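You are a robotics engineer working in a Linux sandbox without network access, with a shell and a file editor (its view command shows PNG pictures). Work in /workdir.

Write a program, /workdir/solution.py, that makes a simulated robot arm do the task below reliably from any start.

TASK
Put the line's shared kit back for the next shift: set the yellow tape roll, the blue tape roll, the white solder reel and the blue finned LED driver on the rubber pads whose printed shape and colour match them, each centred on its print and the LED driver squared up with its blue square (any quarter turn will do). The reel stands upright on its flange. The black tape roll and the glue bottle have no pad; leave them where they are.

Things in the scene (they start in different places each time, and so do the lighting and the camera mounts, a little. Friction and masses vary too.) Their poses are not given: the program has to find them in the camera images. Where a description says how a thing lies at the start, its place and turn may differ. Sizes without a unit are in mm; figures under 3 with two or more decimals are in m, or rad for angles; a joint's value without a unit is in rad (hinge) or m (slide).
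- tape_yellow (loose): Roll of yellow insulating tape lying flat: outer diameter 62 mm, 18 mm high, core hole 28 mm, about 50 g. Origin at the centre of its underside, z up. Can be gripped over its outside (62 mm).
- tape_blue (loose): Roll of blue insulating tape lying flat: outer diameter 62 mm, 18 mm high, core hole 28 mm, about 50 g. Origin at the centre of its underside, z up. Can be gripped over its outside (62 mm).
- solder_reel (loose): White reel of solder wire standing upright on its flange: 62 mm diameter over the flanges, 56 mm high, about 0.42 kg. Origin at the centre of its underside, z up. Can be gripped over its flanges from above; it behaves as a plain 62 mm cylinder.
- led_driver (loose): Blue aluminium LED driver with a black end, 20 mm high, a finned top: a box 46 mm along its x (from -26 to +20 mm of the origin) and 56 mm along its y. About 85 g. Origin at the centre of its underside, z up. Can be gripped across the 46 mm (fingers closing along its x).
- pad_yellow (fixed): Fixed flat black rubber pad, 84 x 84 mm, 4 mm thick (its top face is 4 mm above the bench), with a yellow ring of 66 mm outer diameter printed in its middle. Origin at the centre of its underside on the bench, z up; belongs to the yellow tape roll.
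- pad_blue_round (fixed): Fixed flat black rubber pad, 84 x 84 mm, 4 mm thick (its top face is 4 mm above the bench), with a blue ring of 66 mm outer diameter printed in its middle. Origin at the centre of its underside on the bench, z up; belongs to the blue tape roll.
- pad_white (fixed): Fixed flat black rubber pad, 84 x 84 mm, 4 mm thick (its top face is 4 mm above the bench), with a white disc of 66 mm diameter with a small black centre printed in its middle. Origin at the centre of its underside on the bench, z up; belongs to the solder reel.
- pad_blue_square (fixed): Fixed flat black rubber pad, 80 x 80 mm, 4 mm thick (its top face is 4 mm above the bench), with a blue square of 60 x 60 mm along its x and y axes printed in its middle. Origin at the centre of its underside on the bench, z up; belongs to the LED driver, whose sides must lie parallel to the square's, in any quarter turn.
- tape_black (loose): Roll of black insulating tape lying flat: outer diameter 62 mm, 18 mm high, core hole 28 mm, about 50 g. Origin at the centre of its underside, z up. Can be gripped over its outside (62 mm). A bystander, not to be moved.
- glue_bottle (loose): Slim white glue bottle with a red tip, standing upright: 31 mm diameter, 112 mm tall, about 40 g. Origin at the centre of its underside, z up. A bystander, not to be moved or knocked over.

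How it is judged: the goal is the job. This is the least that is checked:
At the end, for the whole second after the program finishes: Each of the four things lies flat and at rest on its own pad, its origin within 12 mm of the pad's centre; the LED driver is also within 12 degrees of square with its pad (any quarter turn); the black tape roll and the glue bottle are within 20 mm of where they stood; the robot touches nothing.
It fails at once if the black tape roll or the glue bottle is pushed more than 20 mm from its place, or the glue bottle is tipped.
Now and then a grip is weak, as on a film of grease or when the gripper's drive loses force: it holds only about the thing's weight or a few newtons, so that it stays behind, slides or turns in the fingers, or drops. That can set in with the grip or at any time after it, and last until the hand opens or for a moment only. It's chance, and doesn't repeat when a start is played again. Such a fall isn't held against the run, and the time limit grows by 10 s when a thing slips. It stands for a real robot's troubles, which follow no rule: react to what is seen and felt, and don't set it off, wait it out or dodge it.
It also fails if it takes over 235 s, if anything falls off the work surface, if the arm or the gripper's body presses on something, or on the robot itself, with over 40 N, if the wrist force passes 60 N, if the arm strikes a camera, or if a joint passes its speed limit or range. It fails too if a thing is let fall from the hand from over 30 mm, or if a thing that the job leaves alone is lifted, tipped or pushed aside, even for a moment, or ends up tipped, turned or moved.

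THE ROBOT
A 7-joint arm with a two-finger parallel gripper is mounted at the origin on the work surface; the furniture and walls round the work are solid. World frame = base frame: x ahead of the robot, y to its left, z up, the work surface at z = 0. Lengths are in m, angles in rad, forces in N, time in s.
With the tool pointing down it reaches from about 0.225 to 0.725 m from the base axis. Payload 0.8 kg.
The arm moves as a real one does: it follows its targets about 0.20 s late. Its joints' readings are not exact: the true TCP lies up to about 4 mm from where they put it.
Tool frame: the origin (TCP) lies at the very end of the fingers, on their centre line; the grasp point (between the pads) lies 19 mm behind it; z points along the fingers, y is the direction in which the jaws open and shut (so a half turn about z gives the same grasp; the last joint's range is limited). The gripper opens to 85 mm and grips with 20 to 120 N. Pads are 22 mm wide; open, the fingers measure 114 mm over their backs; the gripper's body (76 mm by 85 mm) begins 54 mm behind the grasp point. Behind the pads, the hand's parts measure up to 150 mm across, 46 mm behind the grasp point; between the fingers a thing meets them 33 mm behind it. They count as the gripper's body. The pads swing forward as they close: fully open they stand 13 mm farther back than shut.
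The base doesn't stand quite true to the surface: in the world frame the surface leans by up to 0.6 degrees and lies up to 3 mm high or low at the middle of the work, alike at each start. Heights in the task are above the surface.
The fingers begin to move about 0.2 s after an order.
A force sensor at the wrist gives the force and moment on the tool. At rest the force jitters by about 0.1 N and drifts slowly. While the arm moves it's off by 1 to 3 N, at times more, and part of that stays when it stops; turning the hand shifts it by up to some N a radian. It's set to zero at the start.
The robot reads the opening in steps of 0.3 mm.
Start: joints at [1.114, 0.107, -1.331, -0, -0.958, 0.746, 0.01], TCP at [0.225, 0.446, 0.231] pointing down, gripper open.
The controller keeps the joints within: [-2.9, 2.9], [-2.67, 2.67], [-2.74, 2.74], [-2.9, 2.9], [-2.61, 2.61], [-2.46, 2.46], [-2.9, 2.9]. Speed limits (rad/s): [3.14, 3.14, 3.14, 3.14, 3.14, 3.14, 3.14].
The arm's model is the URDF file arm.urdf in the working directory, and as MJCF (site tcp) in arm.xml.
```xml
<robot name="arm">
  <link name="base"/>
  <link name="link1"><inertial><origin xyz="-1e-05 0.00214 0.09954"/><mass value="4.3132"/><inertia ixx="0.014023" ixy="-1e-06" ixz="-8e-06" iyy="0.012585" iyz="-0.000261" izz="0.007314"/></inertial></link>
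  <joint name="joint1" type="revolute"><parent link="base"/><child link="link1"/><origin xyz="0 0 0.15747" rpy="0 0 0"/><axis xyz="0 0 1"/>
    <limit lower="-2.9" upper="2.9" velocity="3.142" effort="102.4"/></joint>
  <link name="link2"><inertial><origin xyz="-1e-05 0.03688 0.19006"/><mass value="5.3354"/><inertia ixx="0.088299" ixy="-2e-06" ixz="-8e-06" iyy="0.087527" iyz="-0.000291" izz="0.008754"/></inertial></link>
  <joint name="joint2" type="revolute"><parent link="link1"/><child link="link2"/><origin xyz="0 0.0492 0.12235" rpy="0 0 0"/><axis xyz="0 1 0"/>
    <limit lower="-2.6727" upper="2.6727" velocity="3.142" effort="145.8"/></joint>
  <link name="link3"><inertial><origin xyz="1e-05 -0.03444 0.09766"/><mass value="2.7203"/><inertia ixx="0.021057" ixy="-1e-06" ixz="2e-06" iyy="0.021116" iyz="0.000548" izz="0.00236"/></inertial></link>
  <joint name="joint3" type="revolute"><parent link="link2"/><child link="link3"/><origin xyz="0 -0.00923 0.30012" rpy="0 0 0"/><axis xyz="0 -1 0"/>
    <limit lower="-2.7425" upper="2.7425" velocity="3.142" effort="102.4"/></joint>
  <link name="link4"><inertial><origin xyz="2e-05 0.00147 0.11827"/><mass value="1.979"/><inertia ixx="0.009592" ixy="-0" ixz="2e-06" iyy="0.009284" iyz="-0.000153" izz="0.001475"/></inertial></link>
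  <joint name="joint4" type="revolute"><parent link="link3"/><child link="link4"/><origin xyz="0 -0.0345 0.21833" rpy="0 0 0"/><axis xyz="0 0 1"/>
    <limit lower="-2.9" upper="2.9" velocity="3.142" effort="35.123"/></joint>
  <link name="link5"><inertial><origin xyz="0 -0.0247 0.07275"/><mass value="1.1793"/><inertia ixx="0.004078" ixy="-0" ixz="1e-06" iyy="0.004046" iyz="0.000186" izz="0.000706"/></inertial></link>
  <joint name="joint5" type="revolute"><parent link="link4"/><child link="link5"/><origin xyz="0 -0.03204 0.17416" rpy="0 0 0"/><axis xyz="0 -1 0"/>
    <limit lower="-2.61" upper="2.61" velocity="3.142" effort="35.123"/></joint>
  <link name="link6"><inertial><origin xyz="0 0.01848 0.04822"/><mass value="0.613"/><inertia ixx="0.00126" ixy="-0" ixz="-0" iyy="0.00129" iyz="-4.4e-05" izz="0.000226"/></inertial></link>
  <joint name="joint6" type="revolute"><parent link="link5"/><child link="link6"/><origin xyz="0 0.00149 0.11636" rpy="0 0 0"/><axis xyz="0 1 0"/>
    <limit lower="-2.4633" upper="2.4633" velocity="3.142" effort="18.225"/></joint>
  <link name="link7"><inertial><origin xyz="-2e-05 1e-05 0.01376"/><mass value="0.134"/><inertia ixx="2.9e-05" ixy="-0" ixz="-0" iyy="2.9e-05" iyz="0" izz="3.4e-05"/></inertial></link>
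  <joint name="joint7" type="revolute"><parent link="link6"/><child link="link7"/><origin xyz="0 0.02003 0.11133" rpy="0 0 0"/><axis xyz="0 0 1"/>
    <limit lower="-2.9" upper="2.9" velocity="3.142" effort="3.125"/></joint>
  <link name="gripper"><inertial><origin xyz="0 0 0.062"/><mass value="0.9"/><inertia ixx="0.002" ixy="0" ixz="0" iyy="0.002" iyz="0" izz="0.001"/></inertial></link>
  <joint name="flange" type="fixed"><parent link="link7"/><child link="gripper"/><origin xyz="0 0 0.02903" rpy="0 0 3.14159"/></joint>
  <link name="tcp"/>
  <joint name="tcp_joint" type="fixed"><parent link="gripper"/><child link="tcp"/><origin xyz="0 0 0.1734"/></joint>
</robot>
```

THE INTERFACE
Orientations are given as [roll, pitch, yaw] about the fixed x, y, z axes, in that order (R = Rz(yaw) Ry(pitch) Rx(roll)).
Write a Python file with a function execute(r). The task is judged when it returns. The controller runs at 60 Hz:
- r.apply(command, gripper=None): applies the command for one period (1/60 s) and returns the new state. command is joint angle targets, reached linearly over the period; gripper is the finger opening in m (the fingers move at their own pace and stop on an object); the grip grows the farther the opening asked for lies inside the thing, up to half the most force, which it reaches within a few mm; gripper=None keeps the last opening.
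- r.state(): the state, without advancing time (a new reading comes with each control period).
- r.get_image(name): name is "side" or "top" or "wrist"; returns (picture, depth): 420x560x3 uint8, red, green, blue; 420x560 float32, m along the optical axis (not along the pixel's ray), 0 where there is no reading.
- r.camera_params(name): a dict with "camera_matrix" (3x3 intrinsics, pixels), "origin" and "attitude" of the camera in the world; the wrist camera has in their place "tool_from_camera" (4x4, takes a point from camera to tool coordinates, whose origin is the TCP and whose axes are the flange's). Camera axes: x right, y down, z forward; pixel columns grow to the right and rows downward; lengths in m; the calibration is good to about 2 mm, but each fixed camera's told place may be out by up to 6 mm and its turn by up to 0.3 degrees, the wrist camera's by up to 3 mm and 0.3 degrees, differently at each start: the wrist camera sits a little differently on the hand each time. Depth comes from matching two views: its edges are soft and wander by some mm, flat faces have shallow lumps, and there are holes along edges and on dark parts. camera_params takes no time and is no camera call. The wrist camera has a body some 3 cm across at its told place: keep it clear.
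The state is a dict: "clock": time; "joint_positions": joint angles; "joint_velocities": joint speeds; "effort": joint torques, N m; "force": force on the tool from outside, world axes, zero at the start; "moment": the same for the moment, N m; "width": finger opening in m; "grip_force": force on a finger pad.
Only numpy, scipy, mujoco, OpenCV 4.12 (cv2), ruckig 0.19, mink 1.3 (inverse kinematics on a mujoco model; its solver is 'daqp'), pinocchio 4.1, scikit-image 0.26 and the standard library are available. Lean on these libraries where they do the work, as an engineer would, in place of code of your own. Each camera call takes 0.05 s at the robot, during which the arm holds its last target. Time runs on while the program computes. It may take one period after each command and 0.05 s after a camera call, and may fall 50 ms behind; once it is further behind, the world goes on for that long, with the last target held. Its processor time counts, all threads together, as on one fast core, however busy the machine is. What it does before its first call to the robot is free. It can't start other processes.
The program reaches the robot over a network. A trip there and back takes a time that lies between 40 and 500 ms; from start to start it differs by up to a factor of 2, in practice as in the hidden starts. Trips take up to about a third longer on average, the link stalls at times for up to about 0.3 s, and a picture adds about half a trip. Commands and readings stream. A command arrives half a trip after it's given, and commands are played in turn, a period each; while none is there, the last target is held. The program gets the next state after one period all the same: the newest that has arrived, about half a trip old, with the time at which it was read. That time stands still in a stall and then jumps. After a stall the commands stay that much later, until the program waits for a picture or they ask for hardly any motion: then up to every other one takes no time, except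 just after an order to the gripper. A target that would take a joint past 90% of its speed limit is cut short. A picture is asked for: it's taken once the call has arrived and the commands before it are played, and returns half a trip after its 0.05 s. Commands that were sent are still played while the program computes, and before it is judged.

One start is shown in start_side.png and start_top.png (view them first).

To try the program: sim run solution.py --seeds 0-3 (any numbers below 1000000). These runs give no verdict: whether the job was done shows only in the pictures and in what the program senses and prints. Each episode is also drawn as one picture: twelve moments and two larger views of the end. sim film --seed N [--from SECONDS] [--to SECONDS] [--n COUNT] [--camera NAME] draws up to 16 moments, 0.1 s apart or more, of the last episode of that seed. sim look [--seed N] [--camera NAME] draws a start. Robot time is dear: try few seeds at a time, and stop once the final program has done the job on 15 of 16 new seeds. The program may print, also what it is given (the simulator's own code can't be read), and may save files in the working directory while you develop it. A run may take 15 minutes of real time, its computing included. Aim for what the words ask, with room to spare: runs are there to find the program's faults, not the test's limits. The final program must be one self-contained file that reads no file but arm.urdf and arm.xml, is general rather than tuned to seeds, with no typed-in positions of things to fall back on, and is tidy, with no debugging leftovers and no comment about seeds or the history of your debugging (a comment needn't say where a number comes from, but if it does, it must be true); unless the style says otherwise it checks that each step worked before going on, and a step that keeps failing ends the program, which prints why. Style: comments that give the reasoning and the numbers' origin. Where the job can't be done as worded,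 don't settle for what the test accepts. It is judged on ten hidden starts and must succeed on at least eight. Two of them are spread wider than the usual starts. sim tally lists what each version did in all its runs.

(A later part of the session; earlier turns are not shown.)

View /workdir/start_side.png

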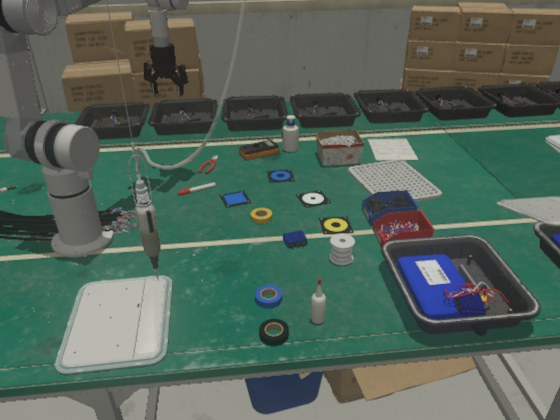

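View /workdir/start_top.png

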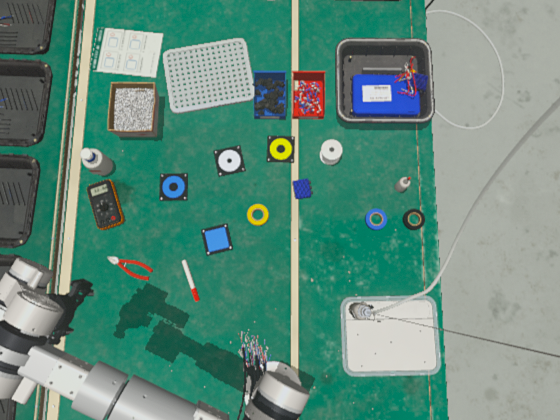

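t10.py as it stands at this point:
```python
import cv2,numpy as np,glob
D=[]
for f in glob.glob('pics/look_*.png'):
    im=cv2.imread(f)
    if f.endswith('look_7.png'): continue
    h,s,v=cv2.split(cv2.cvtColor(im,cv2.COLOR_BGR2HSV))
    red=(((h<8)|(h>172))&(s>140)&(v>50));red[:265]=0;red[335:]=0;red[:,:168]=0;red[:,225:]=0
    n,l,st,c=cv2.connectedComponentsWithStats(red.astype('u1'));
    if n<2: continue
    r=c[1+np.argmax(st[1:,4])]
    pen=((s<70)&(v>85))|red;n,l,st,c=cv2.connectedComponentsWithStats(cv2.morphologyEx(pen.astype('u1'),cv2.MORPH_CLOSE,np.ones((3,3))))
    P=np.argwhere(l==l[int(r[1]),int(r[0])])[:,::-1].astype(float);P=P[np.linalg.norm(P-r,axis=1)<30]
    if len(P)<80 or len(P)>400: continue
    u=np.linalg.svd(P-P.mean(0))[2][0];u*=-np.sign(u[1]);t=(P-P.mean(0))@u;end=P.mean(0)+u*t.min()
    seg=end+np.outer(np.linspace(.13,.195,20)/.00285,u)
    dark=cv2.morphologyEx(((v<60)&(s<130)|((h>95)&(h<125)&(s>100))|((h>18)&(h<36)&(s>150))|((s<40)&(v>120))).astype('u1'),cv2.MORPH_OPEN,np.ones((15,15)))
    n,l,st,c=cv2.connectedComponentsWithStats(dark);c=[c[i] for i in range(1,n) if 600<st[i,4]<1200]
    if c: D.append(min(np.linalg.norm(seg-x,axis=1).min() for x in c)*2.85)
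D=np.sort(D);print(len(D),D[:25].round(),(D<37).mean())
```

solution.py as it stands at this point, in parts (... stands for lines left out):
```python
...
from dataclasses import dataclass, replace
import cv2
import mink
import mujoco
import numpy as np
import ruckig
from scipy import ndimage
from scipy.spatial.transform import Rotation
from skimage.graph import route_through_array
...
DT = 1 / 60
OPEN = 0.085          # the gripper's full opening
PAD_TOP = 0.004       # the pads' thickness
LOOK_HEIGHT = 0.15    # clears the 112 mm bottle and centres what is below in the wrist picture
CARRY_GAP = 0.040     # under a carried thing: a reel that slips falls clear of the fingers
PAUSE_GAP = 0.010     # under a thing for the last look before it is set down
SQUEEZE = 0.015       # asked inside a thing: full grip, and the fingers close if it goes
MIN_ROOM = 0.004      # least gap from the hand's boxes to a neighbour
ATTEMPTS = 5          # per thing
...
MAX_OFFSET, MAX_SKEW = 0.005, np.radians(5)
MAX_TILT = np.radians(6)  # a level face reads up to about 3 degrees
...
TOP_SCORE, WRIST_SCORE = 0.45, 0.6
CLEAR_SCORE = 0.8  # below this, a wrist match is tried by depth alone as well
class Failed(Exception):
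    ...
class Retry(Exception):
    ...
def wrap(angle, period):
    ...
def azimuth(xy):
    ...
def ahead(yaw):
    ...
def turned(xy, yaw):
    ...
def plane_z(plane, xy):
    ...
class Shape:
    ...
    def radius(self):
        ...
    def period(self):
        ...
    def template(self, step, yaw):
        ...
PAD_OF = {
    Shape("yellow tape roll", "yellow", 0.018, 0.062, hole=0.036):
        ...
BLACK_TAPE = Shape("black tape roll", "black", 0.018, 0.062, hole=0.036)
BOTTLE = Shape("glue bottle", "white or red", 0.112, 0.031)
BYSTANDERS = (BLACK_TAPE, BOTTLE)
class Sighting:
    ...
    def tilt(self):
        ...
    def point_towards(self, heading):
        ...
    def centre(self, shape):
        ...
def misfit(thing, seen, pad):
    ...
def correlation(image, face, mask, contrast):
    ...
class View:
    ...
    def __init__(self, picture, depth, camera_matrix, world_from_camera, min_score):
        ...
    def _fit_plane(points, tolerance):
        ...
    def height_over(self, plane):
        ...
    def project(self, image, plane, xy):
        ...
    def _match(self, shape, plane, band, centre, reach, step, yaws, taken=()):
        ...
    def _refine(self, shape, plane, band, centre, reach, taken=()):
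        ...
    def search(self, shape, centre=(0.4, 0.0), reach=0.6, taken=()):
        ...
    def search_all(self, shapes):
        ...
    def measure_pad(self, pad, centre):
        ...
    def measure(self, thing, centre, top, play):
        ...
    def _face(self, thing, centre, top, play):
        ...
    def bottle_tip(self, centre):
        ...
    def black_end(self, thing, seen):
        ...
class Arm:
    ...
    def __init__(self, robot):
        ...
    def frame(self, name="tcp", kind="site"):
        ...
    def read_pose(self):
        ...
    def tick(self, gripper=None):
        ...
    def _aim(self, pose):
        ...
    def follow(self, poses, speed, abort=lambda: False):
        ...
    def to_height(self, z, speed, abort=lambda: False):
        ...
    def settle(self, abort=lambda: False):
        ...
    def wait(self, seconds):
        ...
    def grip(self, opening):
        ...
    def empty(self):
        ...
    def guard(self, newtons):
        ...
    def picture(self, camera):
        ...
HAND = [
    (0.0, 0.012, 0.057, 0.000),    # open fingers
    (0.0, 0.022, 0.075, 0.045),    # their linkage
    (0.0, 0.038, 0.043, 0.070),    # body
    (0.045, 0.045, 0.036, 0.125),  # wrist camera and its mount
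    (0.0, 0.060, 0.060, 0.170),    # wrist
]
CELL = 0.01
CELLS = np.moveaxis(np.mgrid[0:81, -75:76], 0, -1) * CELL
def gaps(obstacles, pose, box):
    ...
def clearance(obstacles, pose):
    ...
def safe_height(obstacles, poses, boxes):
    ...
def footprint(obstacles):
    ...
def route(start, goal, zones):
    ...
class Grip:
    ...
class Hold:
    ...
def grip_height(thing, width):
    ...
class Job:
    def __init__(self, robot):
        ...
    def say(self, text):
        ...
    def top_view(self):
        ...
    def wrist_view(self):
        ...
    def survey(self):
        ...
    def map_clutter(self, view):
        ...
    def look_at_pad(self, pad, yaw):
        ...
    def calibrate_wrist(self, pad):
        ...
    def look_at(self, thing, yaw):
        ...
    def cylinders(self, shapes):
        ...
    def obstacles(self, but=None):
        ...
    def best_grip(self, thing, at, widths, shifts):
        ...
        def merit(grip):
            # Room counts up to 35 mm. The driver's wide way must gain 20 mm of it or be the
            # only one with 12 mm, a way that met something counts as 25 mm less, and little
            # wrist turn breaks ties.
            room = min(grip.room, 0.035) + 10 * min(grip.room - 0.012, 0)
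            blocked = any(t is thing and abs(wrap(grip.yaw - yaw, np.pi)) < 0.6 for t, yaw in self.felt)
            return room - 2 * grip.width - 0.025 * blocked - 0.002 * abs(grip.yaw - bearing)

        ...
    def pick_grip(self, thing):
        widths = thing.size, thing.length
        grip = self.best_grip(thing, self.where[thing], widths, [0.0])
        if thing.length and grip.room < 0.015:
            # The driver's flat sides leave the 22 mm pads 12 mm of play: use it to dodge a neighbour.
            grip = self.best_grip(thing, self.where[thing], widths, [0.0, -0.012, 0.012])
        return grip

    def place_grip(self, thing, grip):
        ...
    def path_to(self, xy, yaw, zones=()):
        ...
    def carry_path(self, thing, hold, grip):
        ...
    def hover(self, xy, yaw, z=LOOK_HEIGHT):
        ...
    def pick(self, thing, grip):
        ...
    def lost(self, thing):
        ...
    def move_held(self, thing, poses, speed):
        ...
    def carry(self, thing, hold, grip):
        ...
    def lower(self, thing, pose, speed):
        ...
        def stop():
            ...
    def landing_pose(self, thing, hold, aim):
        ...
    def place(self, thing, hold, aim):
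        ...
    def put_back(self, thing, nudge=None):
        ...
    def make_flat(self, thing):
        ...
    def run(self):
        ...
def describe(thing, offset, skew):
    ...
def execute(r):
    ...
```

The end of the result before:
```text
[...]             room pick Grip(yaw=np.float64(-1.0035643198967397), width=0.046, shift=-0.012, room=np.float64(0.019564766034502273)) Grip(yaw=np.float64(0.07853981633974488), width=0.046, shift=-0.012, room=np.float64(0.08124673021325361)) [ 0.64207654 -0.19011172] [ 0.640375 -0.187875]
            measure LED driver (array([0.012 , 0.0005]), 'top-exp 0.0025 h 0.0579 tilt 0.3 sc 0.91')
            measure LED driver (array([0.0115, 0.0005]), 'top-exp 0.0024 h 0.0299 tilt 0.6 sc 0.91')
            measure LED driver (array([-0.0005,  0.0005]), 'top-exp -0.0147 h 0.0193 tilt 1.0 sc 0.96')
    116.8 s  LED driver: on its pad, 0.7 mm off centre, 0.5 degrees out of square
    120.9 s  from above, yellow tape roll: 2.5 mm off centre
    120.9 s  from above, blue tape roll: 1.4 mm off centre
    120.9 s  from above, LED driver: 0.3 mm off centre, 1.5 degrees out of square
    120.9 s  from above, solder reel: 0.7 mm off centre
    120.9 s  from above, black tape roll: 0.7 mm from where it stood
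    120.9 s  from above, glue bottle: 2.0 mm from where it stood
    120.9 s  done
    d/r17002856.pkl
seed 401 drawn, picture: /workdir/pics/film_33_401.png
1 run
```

```bash
cd /workdir; python3 - <<'E'
s=open('solution.py').read()
a=s.index("            # Room counts up to 35 mm.");b=s.index("            room = min(grip.room")
s=s[:a]+'''            # Room counts up to 35 mm, and steeply below 12 mm. The driver's wide way counts as
            # 20 mm less, a way that met something as 25 mm less; little wrist turn breaks ties.
'''+s[b:]
s=s.replace("use it to dodge a neighbour","use it to gain room")
open('solution.py','w').write(s)
t=open('t10.py').read().split("    dark=")[0]+'''    pr=(((h>95)&(h<125)&(s>100)&(v>70))|((h>18)&(h<36)&(s>150))|((s<40)&(v>120)))
    pr=cv2.dilate(cv2.morphologyEx(pr.astype('u1'),cv2.MORPH_OPEN,np.ones((5,5))),np.ones((3,3)))
    D.append(any(pr[int(y),int(x)] for x,y in seg[4:]))
print(len(D),sum(D))
'''
open('t10.py','w').write(t)
E
python3 t10.py; md5sum solution.py; sim run solution.py --seeds 500-503 | tee g1.txt | grep -v "from above\|found the"
```

```text
166 21
7fa5b254eaa6971c1aa2ca921a1e9102  solution.py
seed 500: ran (119.51 s, 2.5 s of it while the program computed)
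  peaks (forces smoothed over 0.04 s; joint_speed as a share of its limit): {'wrist_N': 11.34, 'joint_speed': 0.53}
  printed:
     44.5 s  yellow tape roll: on its pad, 2.0 mm off centre
     68.6 s  blue tape roll: on its pad, 1.7 mm off centre
     91.4 s  LED driver: on its pad, 2.8 mm off centre, 2.0 degrees out of square
    113.9 s  solder reel: on its pad, 1.6 mm off centre
    117.9 s  done
seed 501: ran (132.4 s, 2.2 s of it while the program computed)
  peaks (forces smoothed over 0.04 s; joint_speed as a share of its limit): {'wrist_N': 11.01, 'joint_speed': 0.53}
  printed:
     47.8 s  yellow tape roll: on its pad, 1.5 mm off centre
     72.7 s  blue tape roll: on its pad, 1.1 mm off centre
    101.7 s  LED driver: on its pad, 0.6 mm off centre, 1.0 degrees out of square
    127.5 s  solder reel: on its pad, 2.0 mm off centre
    130.7 s  done
seed 502: ran (130.74 s, 2.22 s of it while the program computed)
  peaks (forces smoothed over 0.04 s; joint_speed as a share of its limit): {'wrist_N': 8.04, 'joint_speed': 0.53}
  printed:
     50.9 s  yellow tape roll: on its pad, 1.3 mm off centre
     75.0 s  blue tape roll: on its pad, 0.9 mm off centre
    101.9 s  LED driver: on its pad, 1.2 mm off centre, 0.5 degrees out of square
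    124.9 s  solder reel: on its pad, 2.1 mm off centre
    129.0 s  done
seed 503: ran (122.71 s, 2.21 s of it while the program computed)
  peaks (forces smoothed over 0.04 s; joint_speed as a share of its limit): {'wrist_N': 11.21, 'joint_speed': 0.53}
  printed:
     45.8 s  yellow tape roll: on its pad, 0.6 mm off centre
     66.6 s  blue tape roll: on its pad, 0.5 mm off centre
     90.8 s  solder reel: on its pad, 0.9 mm off centre
    116.8 s  LED driver: on its pad, 0.4 mm off centre, 1.5 degrees out of square
    121.0 s  done
seed 500 drawn, picture: /workdir/pics/film_37_500.png
seed 501 drawn, picture: /workdir/pics/film_37_501.png
seed 502 drawn, picture: /workdir/pics/film_37_502.png
seed 503 drawn, picture: /workdir/pics/film_37_503.png
4 run
```

```bash
cd /workdir; sed -i 's/^    D.append(any.*/&\n    if D[-1]:\n        cv2.line(im,tuple(map(int,seg[4])),tuple(map(int,seg[-1])),(0,0,255),1);V.append(cv2.resize(im[205:305,135:235],(240,240)))/; s/^D=\[\]/D=[];V=[]/' t10.py; echo "V+=[V[0]*0]*(-len(V)%7);cv2.imwrite('m.png',np.vstack([np.hstack(V[i:i+7]) for i in range(0,len(V),7)]))" >> t10.py; python3 t10.py; sim run solution.py --seeds 504-507 | tee g2.txt | grep -v "from above\|found the"
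```

View /workdir/m.png

```text
166 21
seed 504: ran (120.72 s, 2.52 s of it while the program computed)
  peaks (forces smoothed over 0.04 s; joint_speed as a share of its limit): {'wrist_N': 15.62, 'joint_speed': 0.53}
  printed:
     44.2 s  yellow tape roll: on its pad, 1.3 mm off centre
     68.3 s  blue tape roll: on its pad, 0.6 mm off centre
     93.8 s  LED driver: on its pad, 0.3 mm off centre, 0.5 degrees out of square
    115.0 s  solder reel: on its pad, 0.6 mm off centre
    119.0 s  done
seed 505: ran (133.26 s, 2.21 s of it while the program computed)
  peaks (forces smoothed over 0.04 s; joint_speed as a share of its limit): {'wrist_N': 16.95, 'joint_speed': 0.53}
  printed:
     51.5 s  yellow tape roll: on its pad, 1.6 mm off centre
     78.8 s  blue tape roll: on its pad, 1.2 mm off centre
    104.5 s  LED driver: on its pad, 1.5 mm off centre, 1.0 degrees out of square
    127.4 s  solder reel: on its pad, 1.6 mm off centre
    131.5 s  done
seed 506: ran (117.31 s, 2.17 s of it while the program computed)
  peaks (forces smoothed over 0.04 s; joint_speed as a share of its limit): {'wrist_N': 13.6, 'joint_speed': 0.53}
  printed:
     43.6 s  yellow tape roll: on its pad, 2.0 mm off centre
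     67.8 s  blue tape roll: on its pad, 1.9 mm off centre
     89.6 s  LED driver: on its pad, 0.8 mm off centre, 1.0 degrees out of square
    111.9 s  solder reel: on its pad, 1.9 mm off centre
    115.7 s  done
seed 507: ran (114.67 s, 2.21 s of it while the program computed)
  peaks (forces smoothed over 0.04 s; joint_speed as a share of its limit): {'wrist_N': 9.5, 'joint_speed': 0.53}
  printed:
     41.3 s  yellow tape roll: on its pad, 0.6 mm off centre
     64.3 s  blue tape roll: on its pad, 0.5 mm off centre
     85.9 s  LED driver: on its pad, 1.3 mm off centre, 1.0 degrees out of square
    109.8 s  solder reel: on its pad, 0.7 mm off centre
    113.0 s  done
seed 504 drawn, picture: /workdir/pics/film_41_504.png
seed 505 drawn, picture: /workdir/pics/film_41_505.png
seed 506 drawn, picture: /workdir/pics/film_41_506.png
seed 507 drawn, picture: /workdir/pics/film_41_507.png
4 run
```

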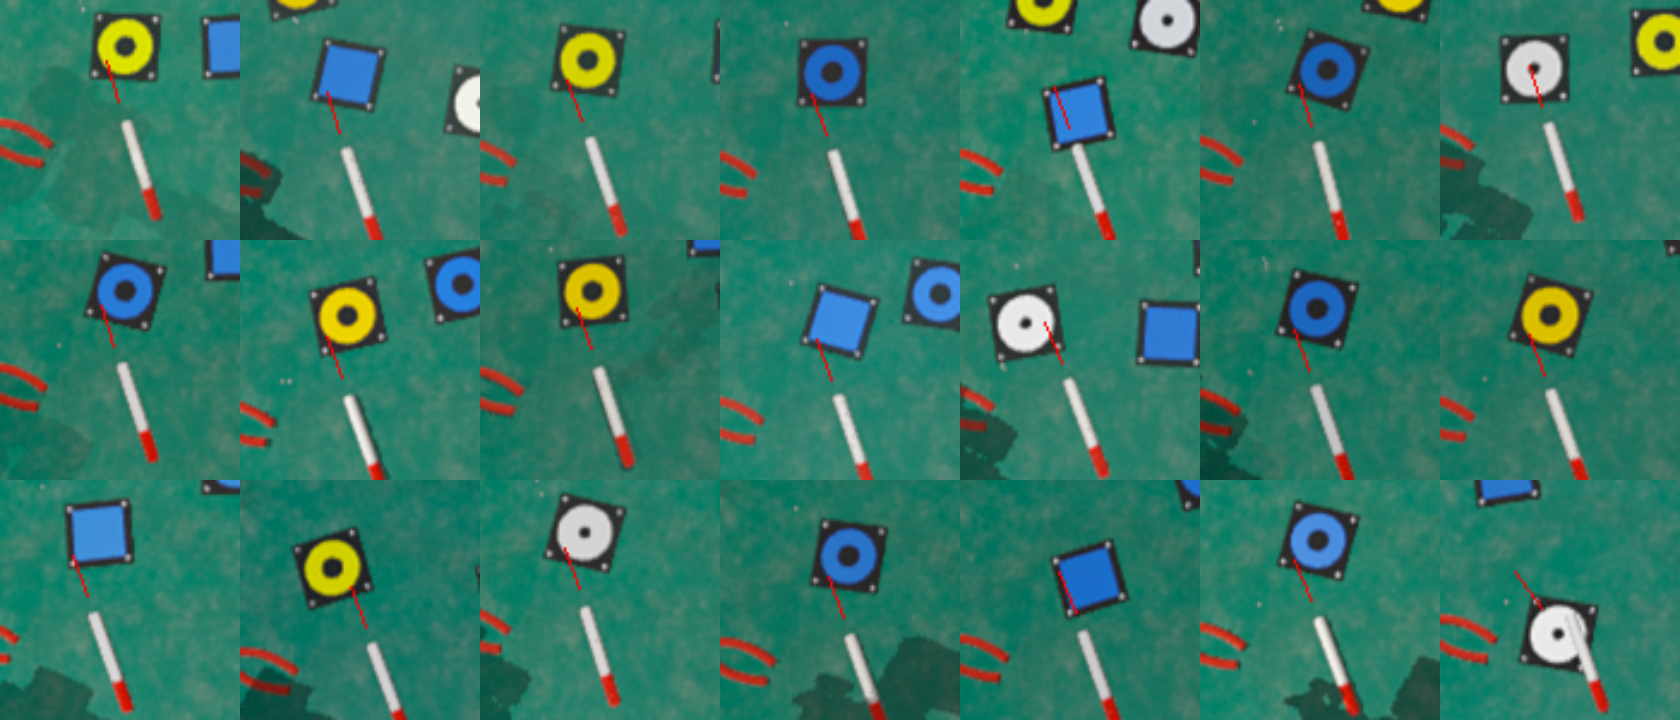

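```bash
cd /workdir; sim run solution.py --seeds 508-511 | tee g3.txt | grep -v "from above\|found the"
```

```text
seed 508: ran (123.15 s, 2.17 s of it while the program computed)
  peaks (forces smoothed over 0.04 s; joint_speed as a share of its limit): {'wrist_N': 17.35, 'joint_speed': 0.53}
  printed:
     44.3 s  yellow tape roll: on its pad, 1.3 mm off centre
     67.8 s  blue tape roll: on its pad, 1.3 mm off centre
     94.1 s  LED driver: on its pad, 0.9 mm off centre, 1.0 degrees out of square
    117.8 s  solder reel: on its pad, 1.4 mm off centre
    121.4 s  done
seed 509: ran (131.52 s, 2.24 s of it while the program computed)
  peaks (forces smoothed over 0.04 s; joint_speed as a share of its limit): {'wrist_N': 9.52, 'joint_speed': 0.53}
  printed:
     48.3 s  yellow tape roll: on its pad, 0.8 mm off centre
     73.0 s  blue tape roll: on its pad, 1.1 mm off centre
    100.0 s  LED driver: on its pad, 0.6 mm off centre, 1.0 degrees out of square
    126.1 s  solder reel: on its pad, 1.3 mm off centre
    129.8 s  done
seed 510: ran (132.41 s, 2.53 s of it while the program computed)
  peaks (forces smoothed over 0.04 s; joint_speed as a share of its limit): {'wrist_N': 10.26, 'joint_speed': 0.53}
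  printed:
     49.9 s  yellow tape roll: on its pad, 1.6 mm off centre
     73.8 s  blue tape roll: on its pad, 1.6 mm off centre
    102.1 s  LED driver: on its pad, 0.6 mm off centre, 1.5 degrees out of square
    126.8 s  solder reel: on its pad, 1.5 mm off centre
    130.7 s  done
seed 511: ran (130.03 s, 2.2 s of it while the program computed)
  peaks (forces smoothed over 0.04 s; joint_speed as a share of its limit): {'wrist_N': 14.94, 'joint_speed': 0.53}
  printed:
     47.8 s  yellow tape roll: on its pad, 1.2 mm off centre
     75.4 s  blue tape roll: on its pad, 1.5 mm off centre
    100.2 s  LED driver: on its pad, 1.6 mm off centre, 2.0 degrees out of square
    124.7 s  solder reel: on its pad, 1.4 mm off centre
    128.3 s  done
seed 508 drawn, picture: /workdir/pics/film_45_508.png
seed 509 drawn, picture: /workdir/pics/film_45_509.png
seed 510 drawn, picture: /workdir/pics/film_45_510.png
seed 511 drawn, picture: /workdir/pics/film_45_511.png
4 run
```

```bash
cd /workdir; sim run solution.py --seeds 512-515 | tee g4.txt | grep -v "from above\|found the"
```

```text
seed 512: ran (120.94 s, 2.2 s of it while the program computed)
  peaks (forces smoothed over 0.04 s; joint_speed as a share of its limit): {'wrist_N': 10.43, 'joint_speed': 0.53}
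  printed:
     46.4 s  yellow tape roll: on its pad, 1.6 mm off centre
     66.9 s  blue tape roll: on its pad, 1.7 mm off centre
     90.0 s  LED driver: on its pad, 1.5 mm off centre, 0.0 degrees out of square
    116.1 s  solder reel: on its pad, 1.9 mm off centre
    119.3 s  done
seed 513: ran (116.16 s, 2.21 s of it while the program computed)
  peaks (forces smoothed over 0.04 s; joint_speed as a share of its limit): {'wrist_N': 12.0, 'joint_speed': 0.53}
  printed:
     41.2 s  yellow tape roll: on its pad, 0.6 mm off centre
     63.4 s  blue tape roll: on its pad, 0.2 mm off centre
     87.6 s  LED driver: on its pad, 0.2 mm off centre, 0.5 degrees out of square
    111.2 s  solder reel: on its pad, 0.9 mm off centre
    114.5 s  done
seed 514: ran (127.87 s, 2.21 s of it while the program computed)
  peaks (forces smoothed over 0.04 s; joint_speed as a share of its limit): {'wrist_N': 9.22, 'joint_speed': 0.53}
  printed:
     46.6 s  yellow tape roll: on its pad, 1.2 mm off centre
     72.5 s  blue tape roll: on its pad, 1.2 mm off centre
     99.9 s  LED driver: on its pad, 0.8 mm off centre, 0.5 degrees out of square
    121.6 s  solder reel: on its pad, 1.0 mm off centre
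    126.2 s  done
seed 515: ran (142.77 s, 2.49 s of it while the program computed)
  peaks (forces smoothed over 0.04 s; joint_speed as a share of its limit): {'wrist_N': 13.77, 'joint_speed': 0.53}
  printed:
     46.5 s  yellow tape roll: on its pad, 1.2 mm off centre
     57.1 s  blue tape roll: it slipped out of the fingers
     82.1 s  blue tape roll: on its pad, 1.3 mm off centre
    107.1 s  LED driver: on its pad, 1.0 mm off centre, 1.5 degrees out of square
    133.4 s  solder reel: on its pad, 1.5 mm off centre
    141.0 s  LED driver: on its pad, 1.6 mm off centre, 1.5 degrees out of square
    141.0 s  done
seed 512 drawn, picture: /workdir/pics/film_49_512.png
seed 513 drawn, picture: /workdir/pics/film_49_513.png
seed 514 drawn, picture: /workdir/pics/film_49_514.png
seed 515 drawn, picture: /workdir/pics/film_49_515.png
4 run
```

```bash
cd /workdir; md5sum solution.py; sim tally | tail -40; cat g?.txt | grep "from above" | python3 -c "
import sys,re,collections
d=collections.defaultdict(list)
for l in sys.stdin:
    m=re.search(r'above, (.*?): ([\d.]+) mm(?:.*?([\d.]+) deg)?',l);d[m[1]].append((float(m[2]),float(m[3] or 0)))
for k,v in d.items(): print(k,len(v),max(a for a,b in v),max(b for a,b in v))"
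python3 - <<'E'
import cv2,glob,numpy as np
f=sorted(glob.glob('pics/film_*_5[01][0-9].png'),key=lambda x:x[-7:])
im=[cv2.resize(cv2.imread(x)[795:995,700:1080],None,fx=1.25,fy=1.25) for x in f];print(len(im))
cv2.imwrite('m.png',np.vstack([np.hstack(im[i:i+4]) for i in range(0,16,4)]))
E
sim film --seed 515 --from 53 --to 60 --n 12 --camera side; awk 'length>115' solution.py; grep -n -i "seed\|debug" solution.py
```

View /workdir/m.png

```text
7fa5b254eaa6971c1aa2ca921a1e9102  solution.py
versions 1-3: 6 runs
version 4, dev.py: 4 runs, on seeds 1-4; peak wrist force 16 N, highest fall 0 mm, largest shift of a thing to be left alone 0 mm
version 5, dev.py: 4 runs, on seeds 5-8; peak wrist force 16 N, highest fall 0 mm, largest shift of a thing to be left alone 0 mm
version 6, probe.py: 1 runs, on seeds 5; peak wrist force 17 N, highest fall 0 mm, largest shift of a thing to be left alone 0 mm
version 7, probe.py: 1 runs, on seeds 1; peak wrist force 13 N, highest fall 0 mm, largest shift of a thing to be left alone 0 mm
version 8, solution.py: 2 runs, on seeds 5,8; peak wrist force 15 N, highest fall 0 mm, largest shift of a thing to be left alone 0 mm
version 9, solution.py: 4 runs, on seeds 200-203; peak wrist force 13 N, highest fall 10 mm, largest shift of a thing to be left alone 0 mm
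version 10, dev.py: 1 runs, on seeds 203; peak wrist force 1 N, highest fall 0 mm, largest shift of a thing to be left alone 0 mm
version 11, solution.py: 4 runs, on seeds 300-303; peak wrist force 13 N, highest fall 0 mm, largest shift of a thing to be left alone 0 mm
version 12, dev.py: 1 runs, on seeds 301; peak wrist force 1 N, highest fall 0 mm, largest shift of a thing to be left alone 0 mm
version 13, solution.py: 4 runs, on seeds 400-403; peak wrist force 13 N, highest fall 1 mm, largest shift of a thing to be left alone 0 mm
version 14, dev.py: 1 runs, on seeds 401; peak wrist force 10 N, highest fall 0 mm, largest shift of a thing to be left alone 0 mm
version 15, solution.py as it stands: 16 runs, on seeds 500-515; peak wrist force 17 N, highest fall 15 mm, largest shift of a thing to be left alone 0 mm
yellow tape roll 16 3.5 0.0
blue tape roll 16 3.0 0.0
LED driver 16 3.6 8.5
solder reel 16 3.6 0.0
black tape roll 16 1.4 0.0
glue bottle 16 7.5 0.0
16
picture: /workdir/pics/part_3_515.png
```

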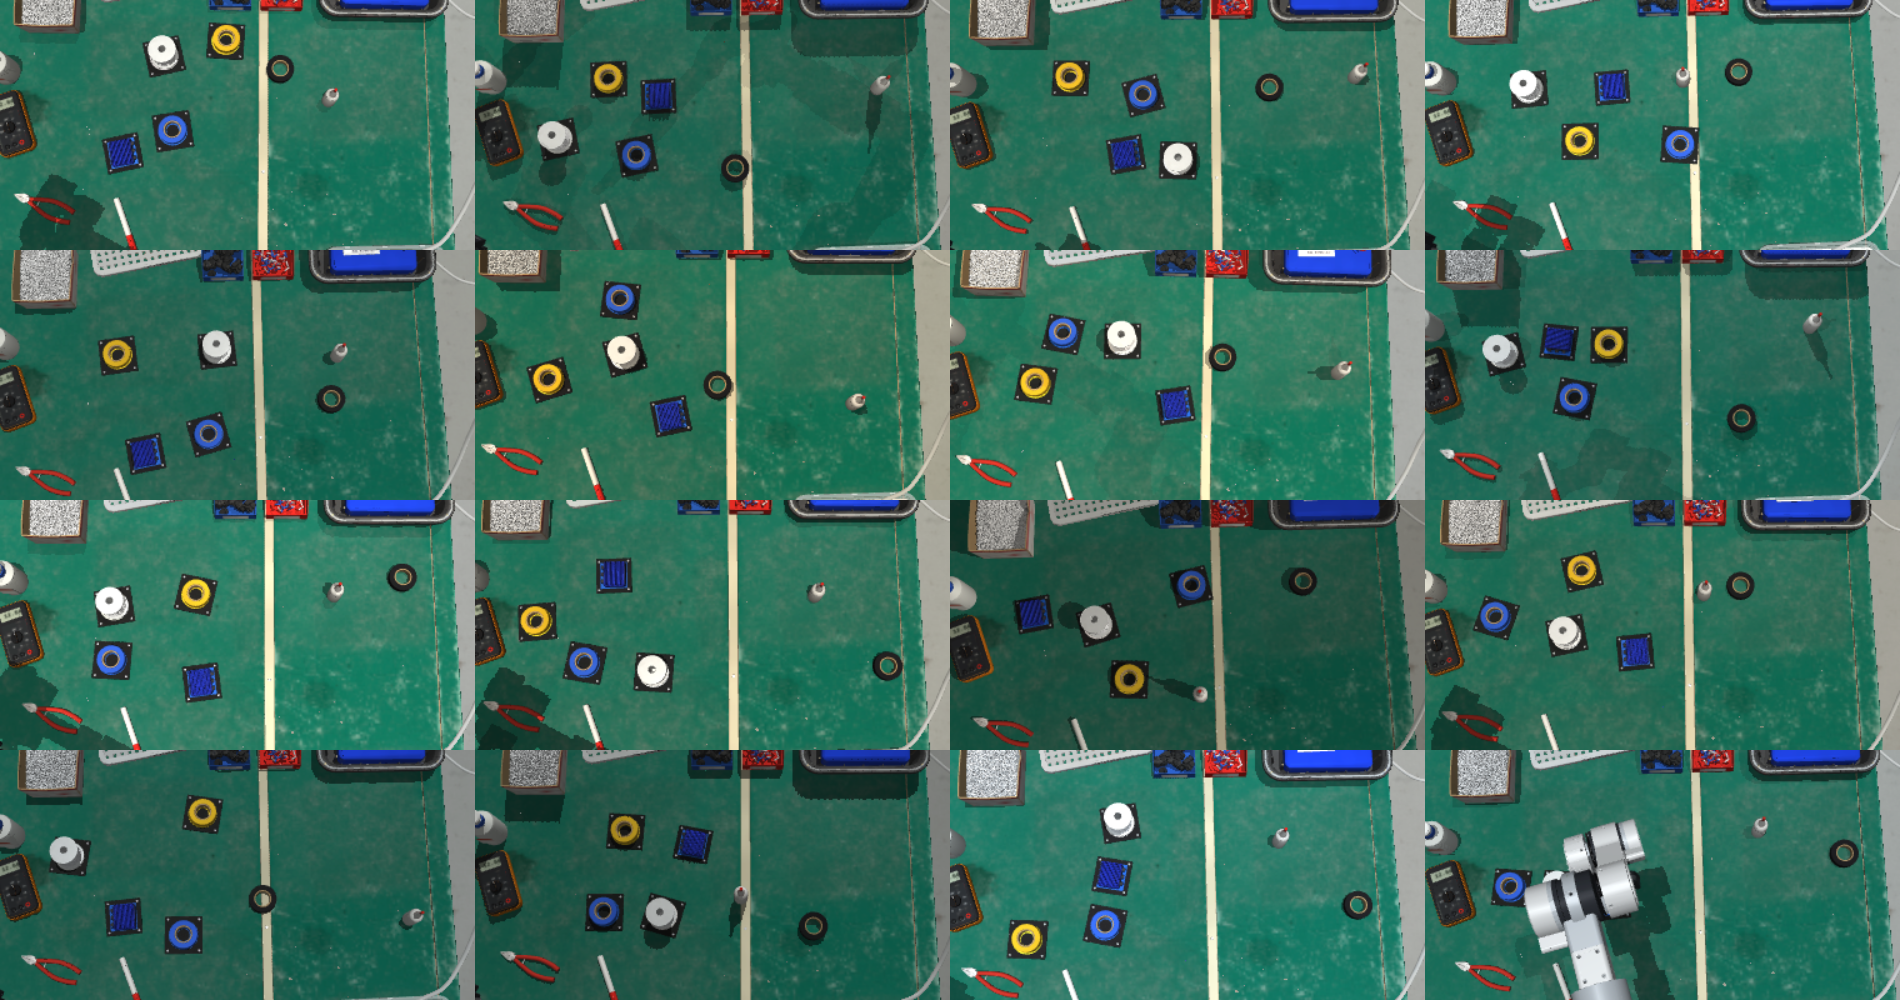

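View /workdir/pics/part_3_515.png

```bash
cd /workdir; rm -rf d __pycache__ base.py dev.py probe.py tail.py mc.py st.py t.py t[0-9]*.py v.py v[0-9].py s[1-4] o.txt looks.txt f1.txt g?.txt m.png; ls; md5sum solution.py
```

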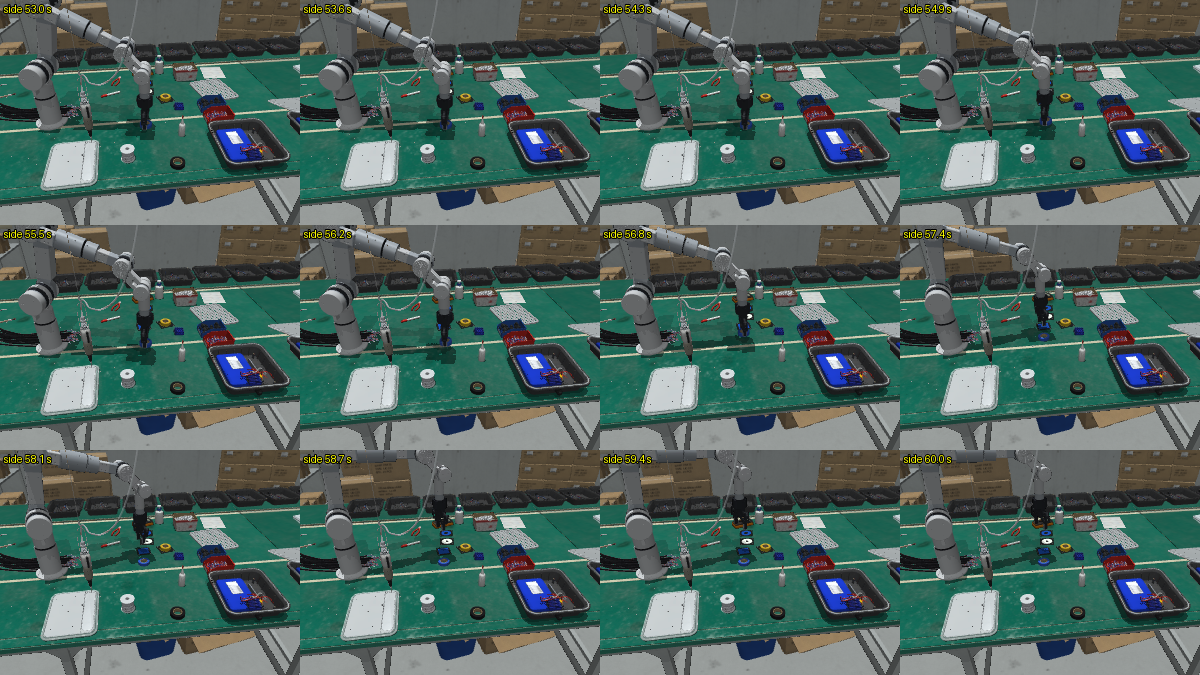

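```text
arm.urdf
arm.xml
pics
solution.py
start_side.png
start_top.png
7fa5b254eaa6971c1aa2ca921a1e9102  solution.py
```

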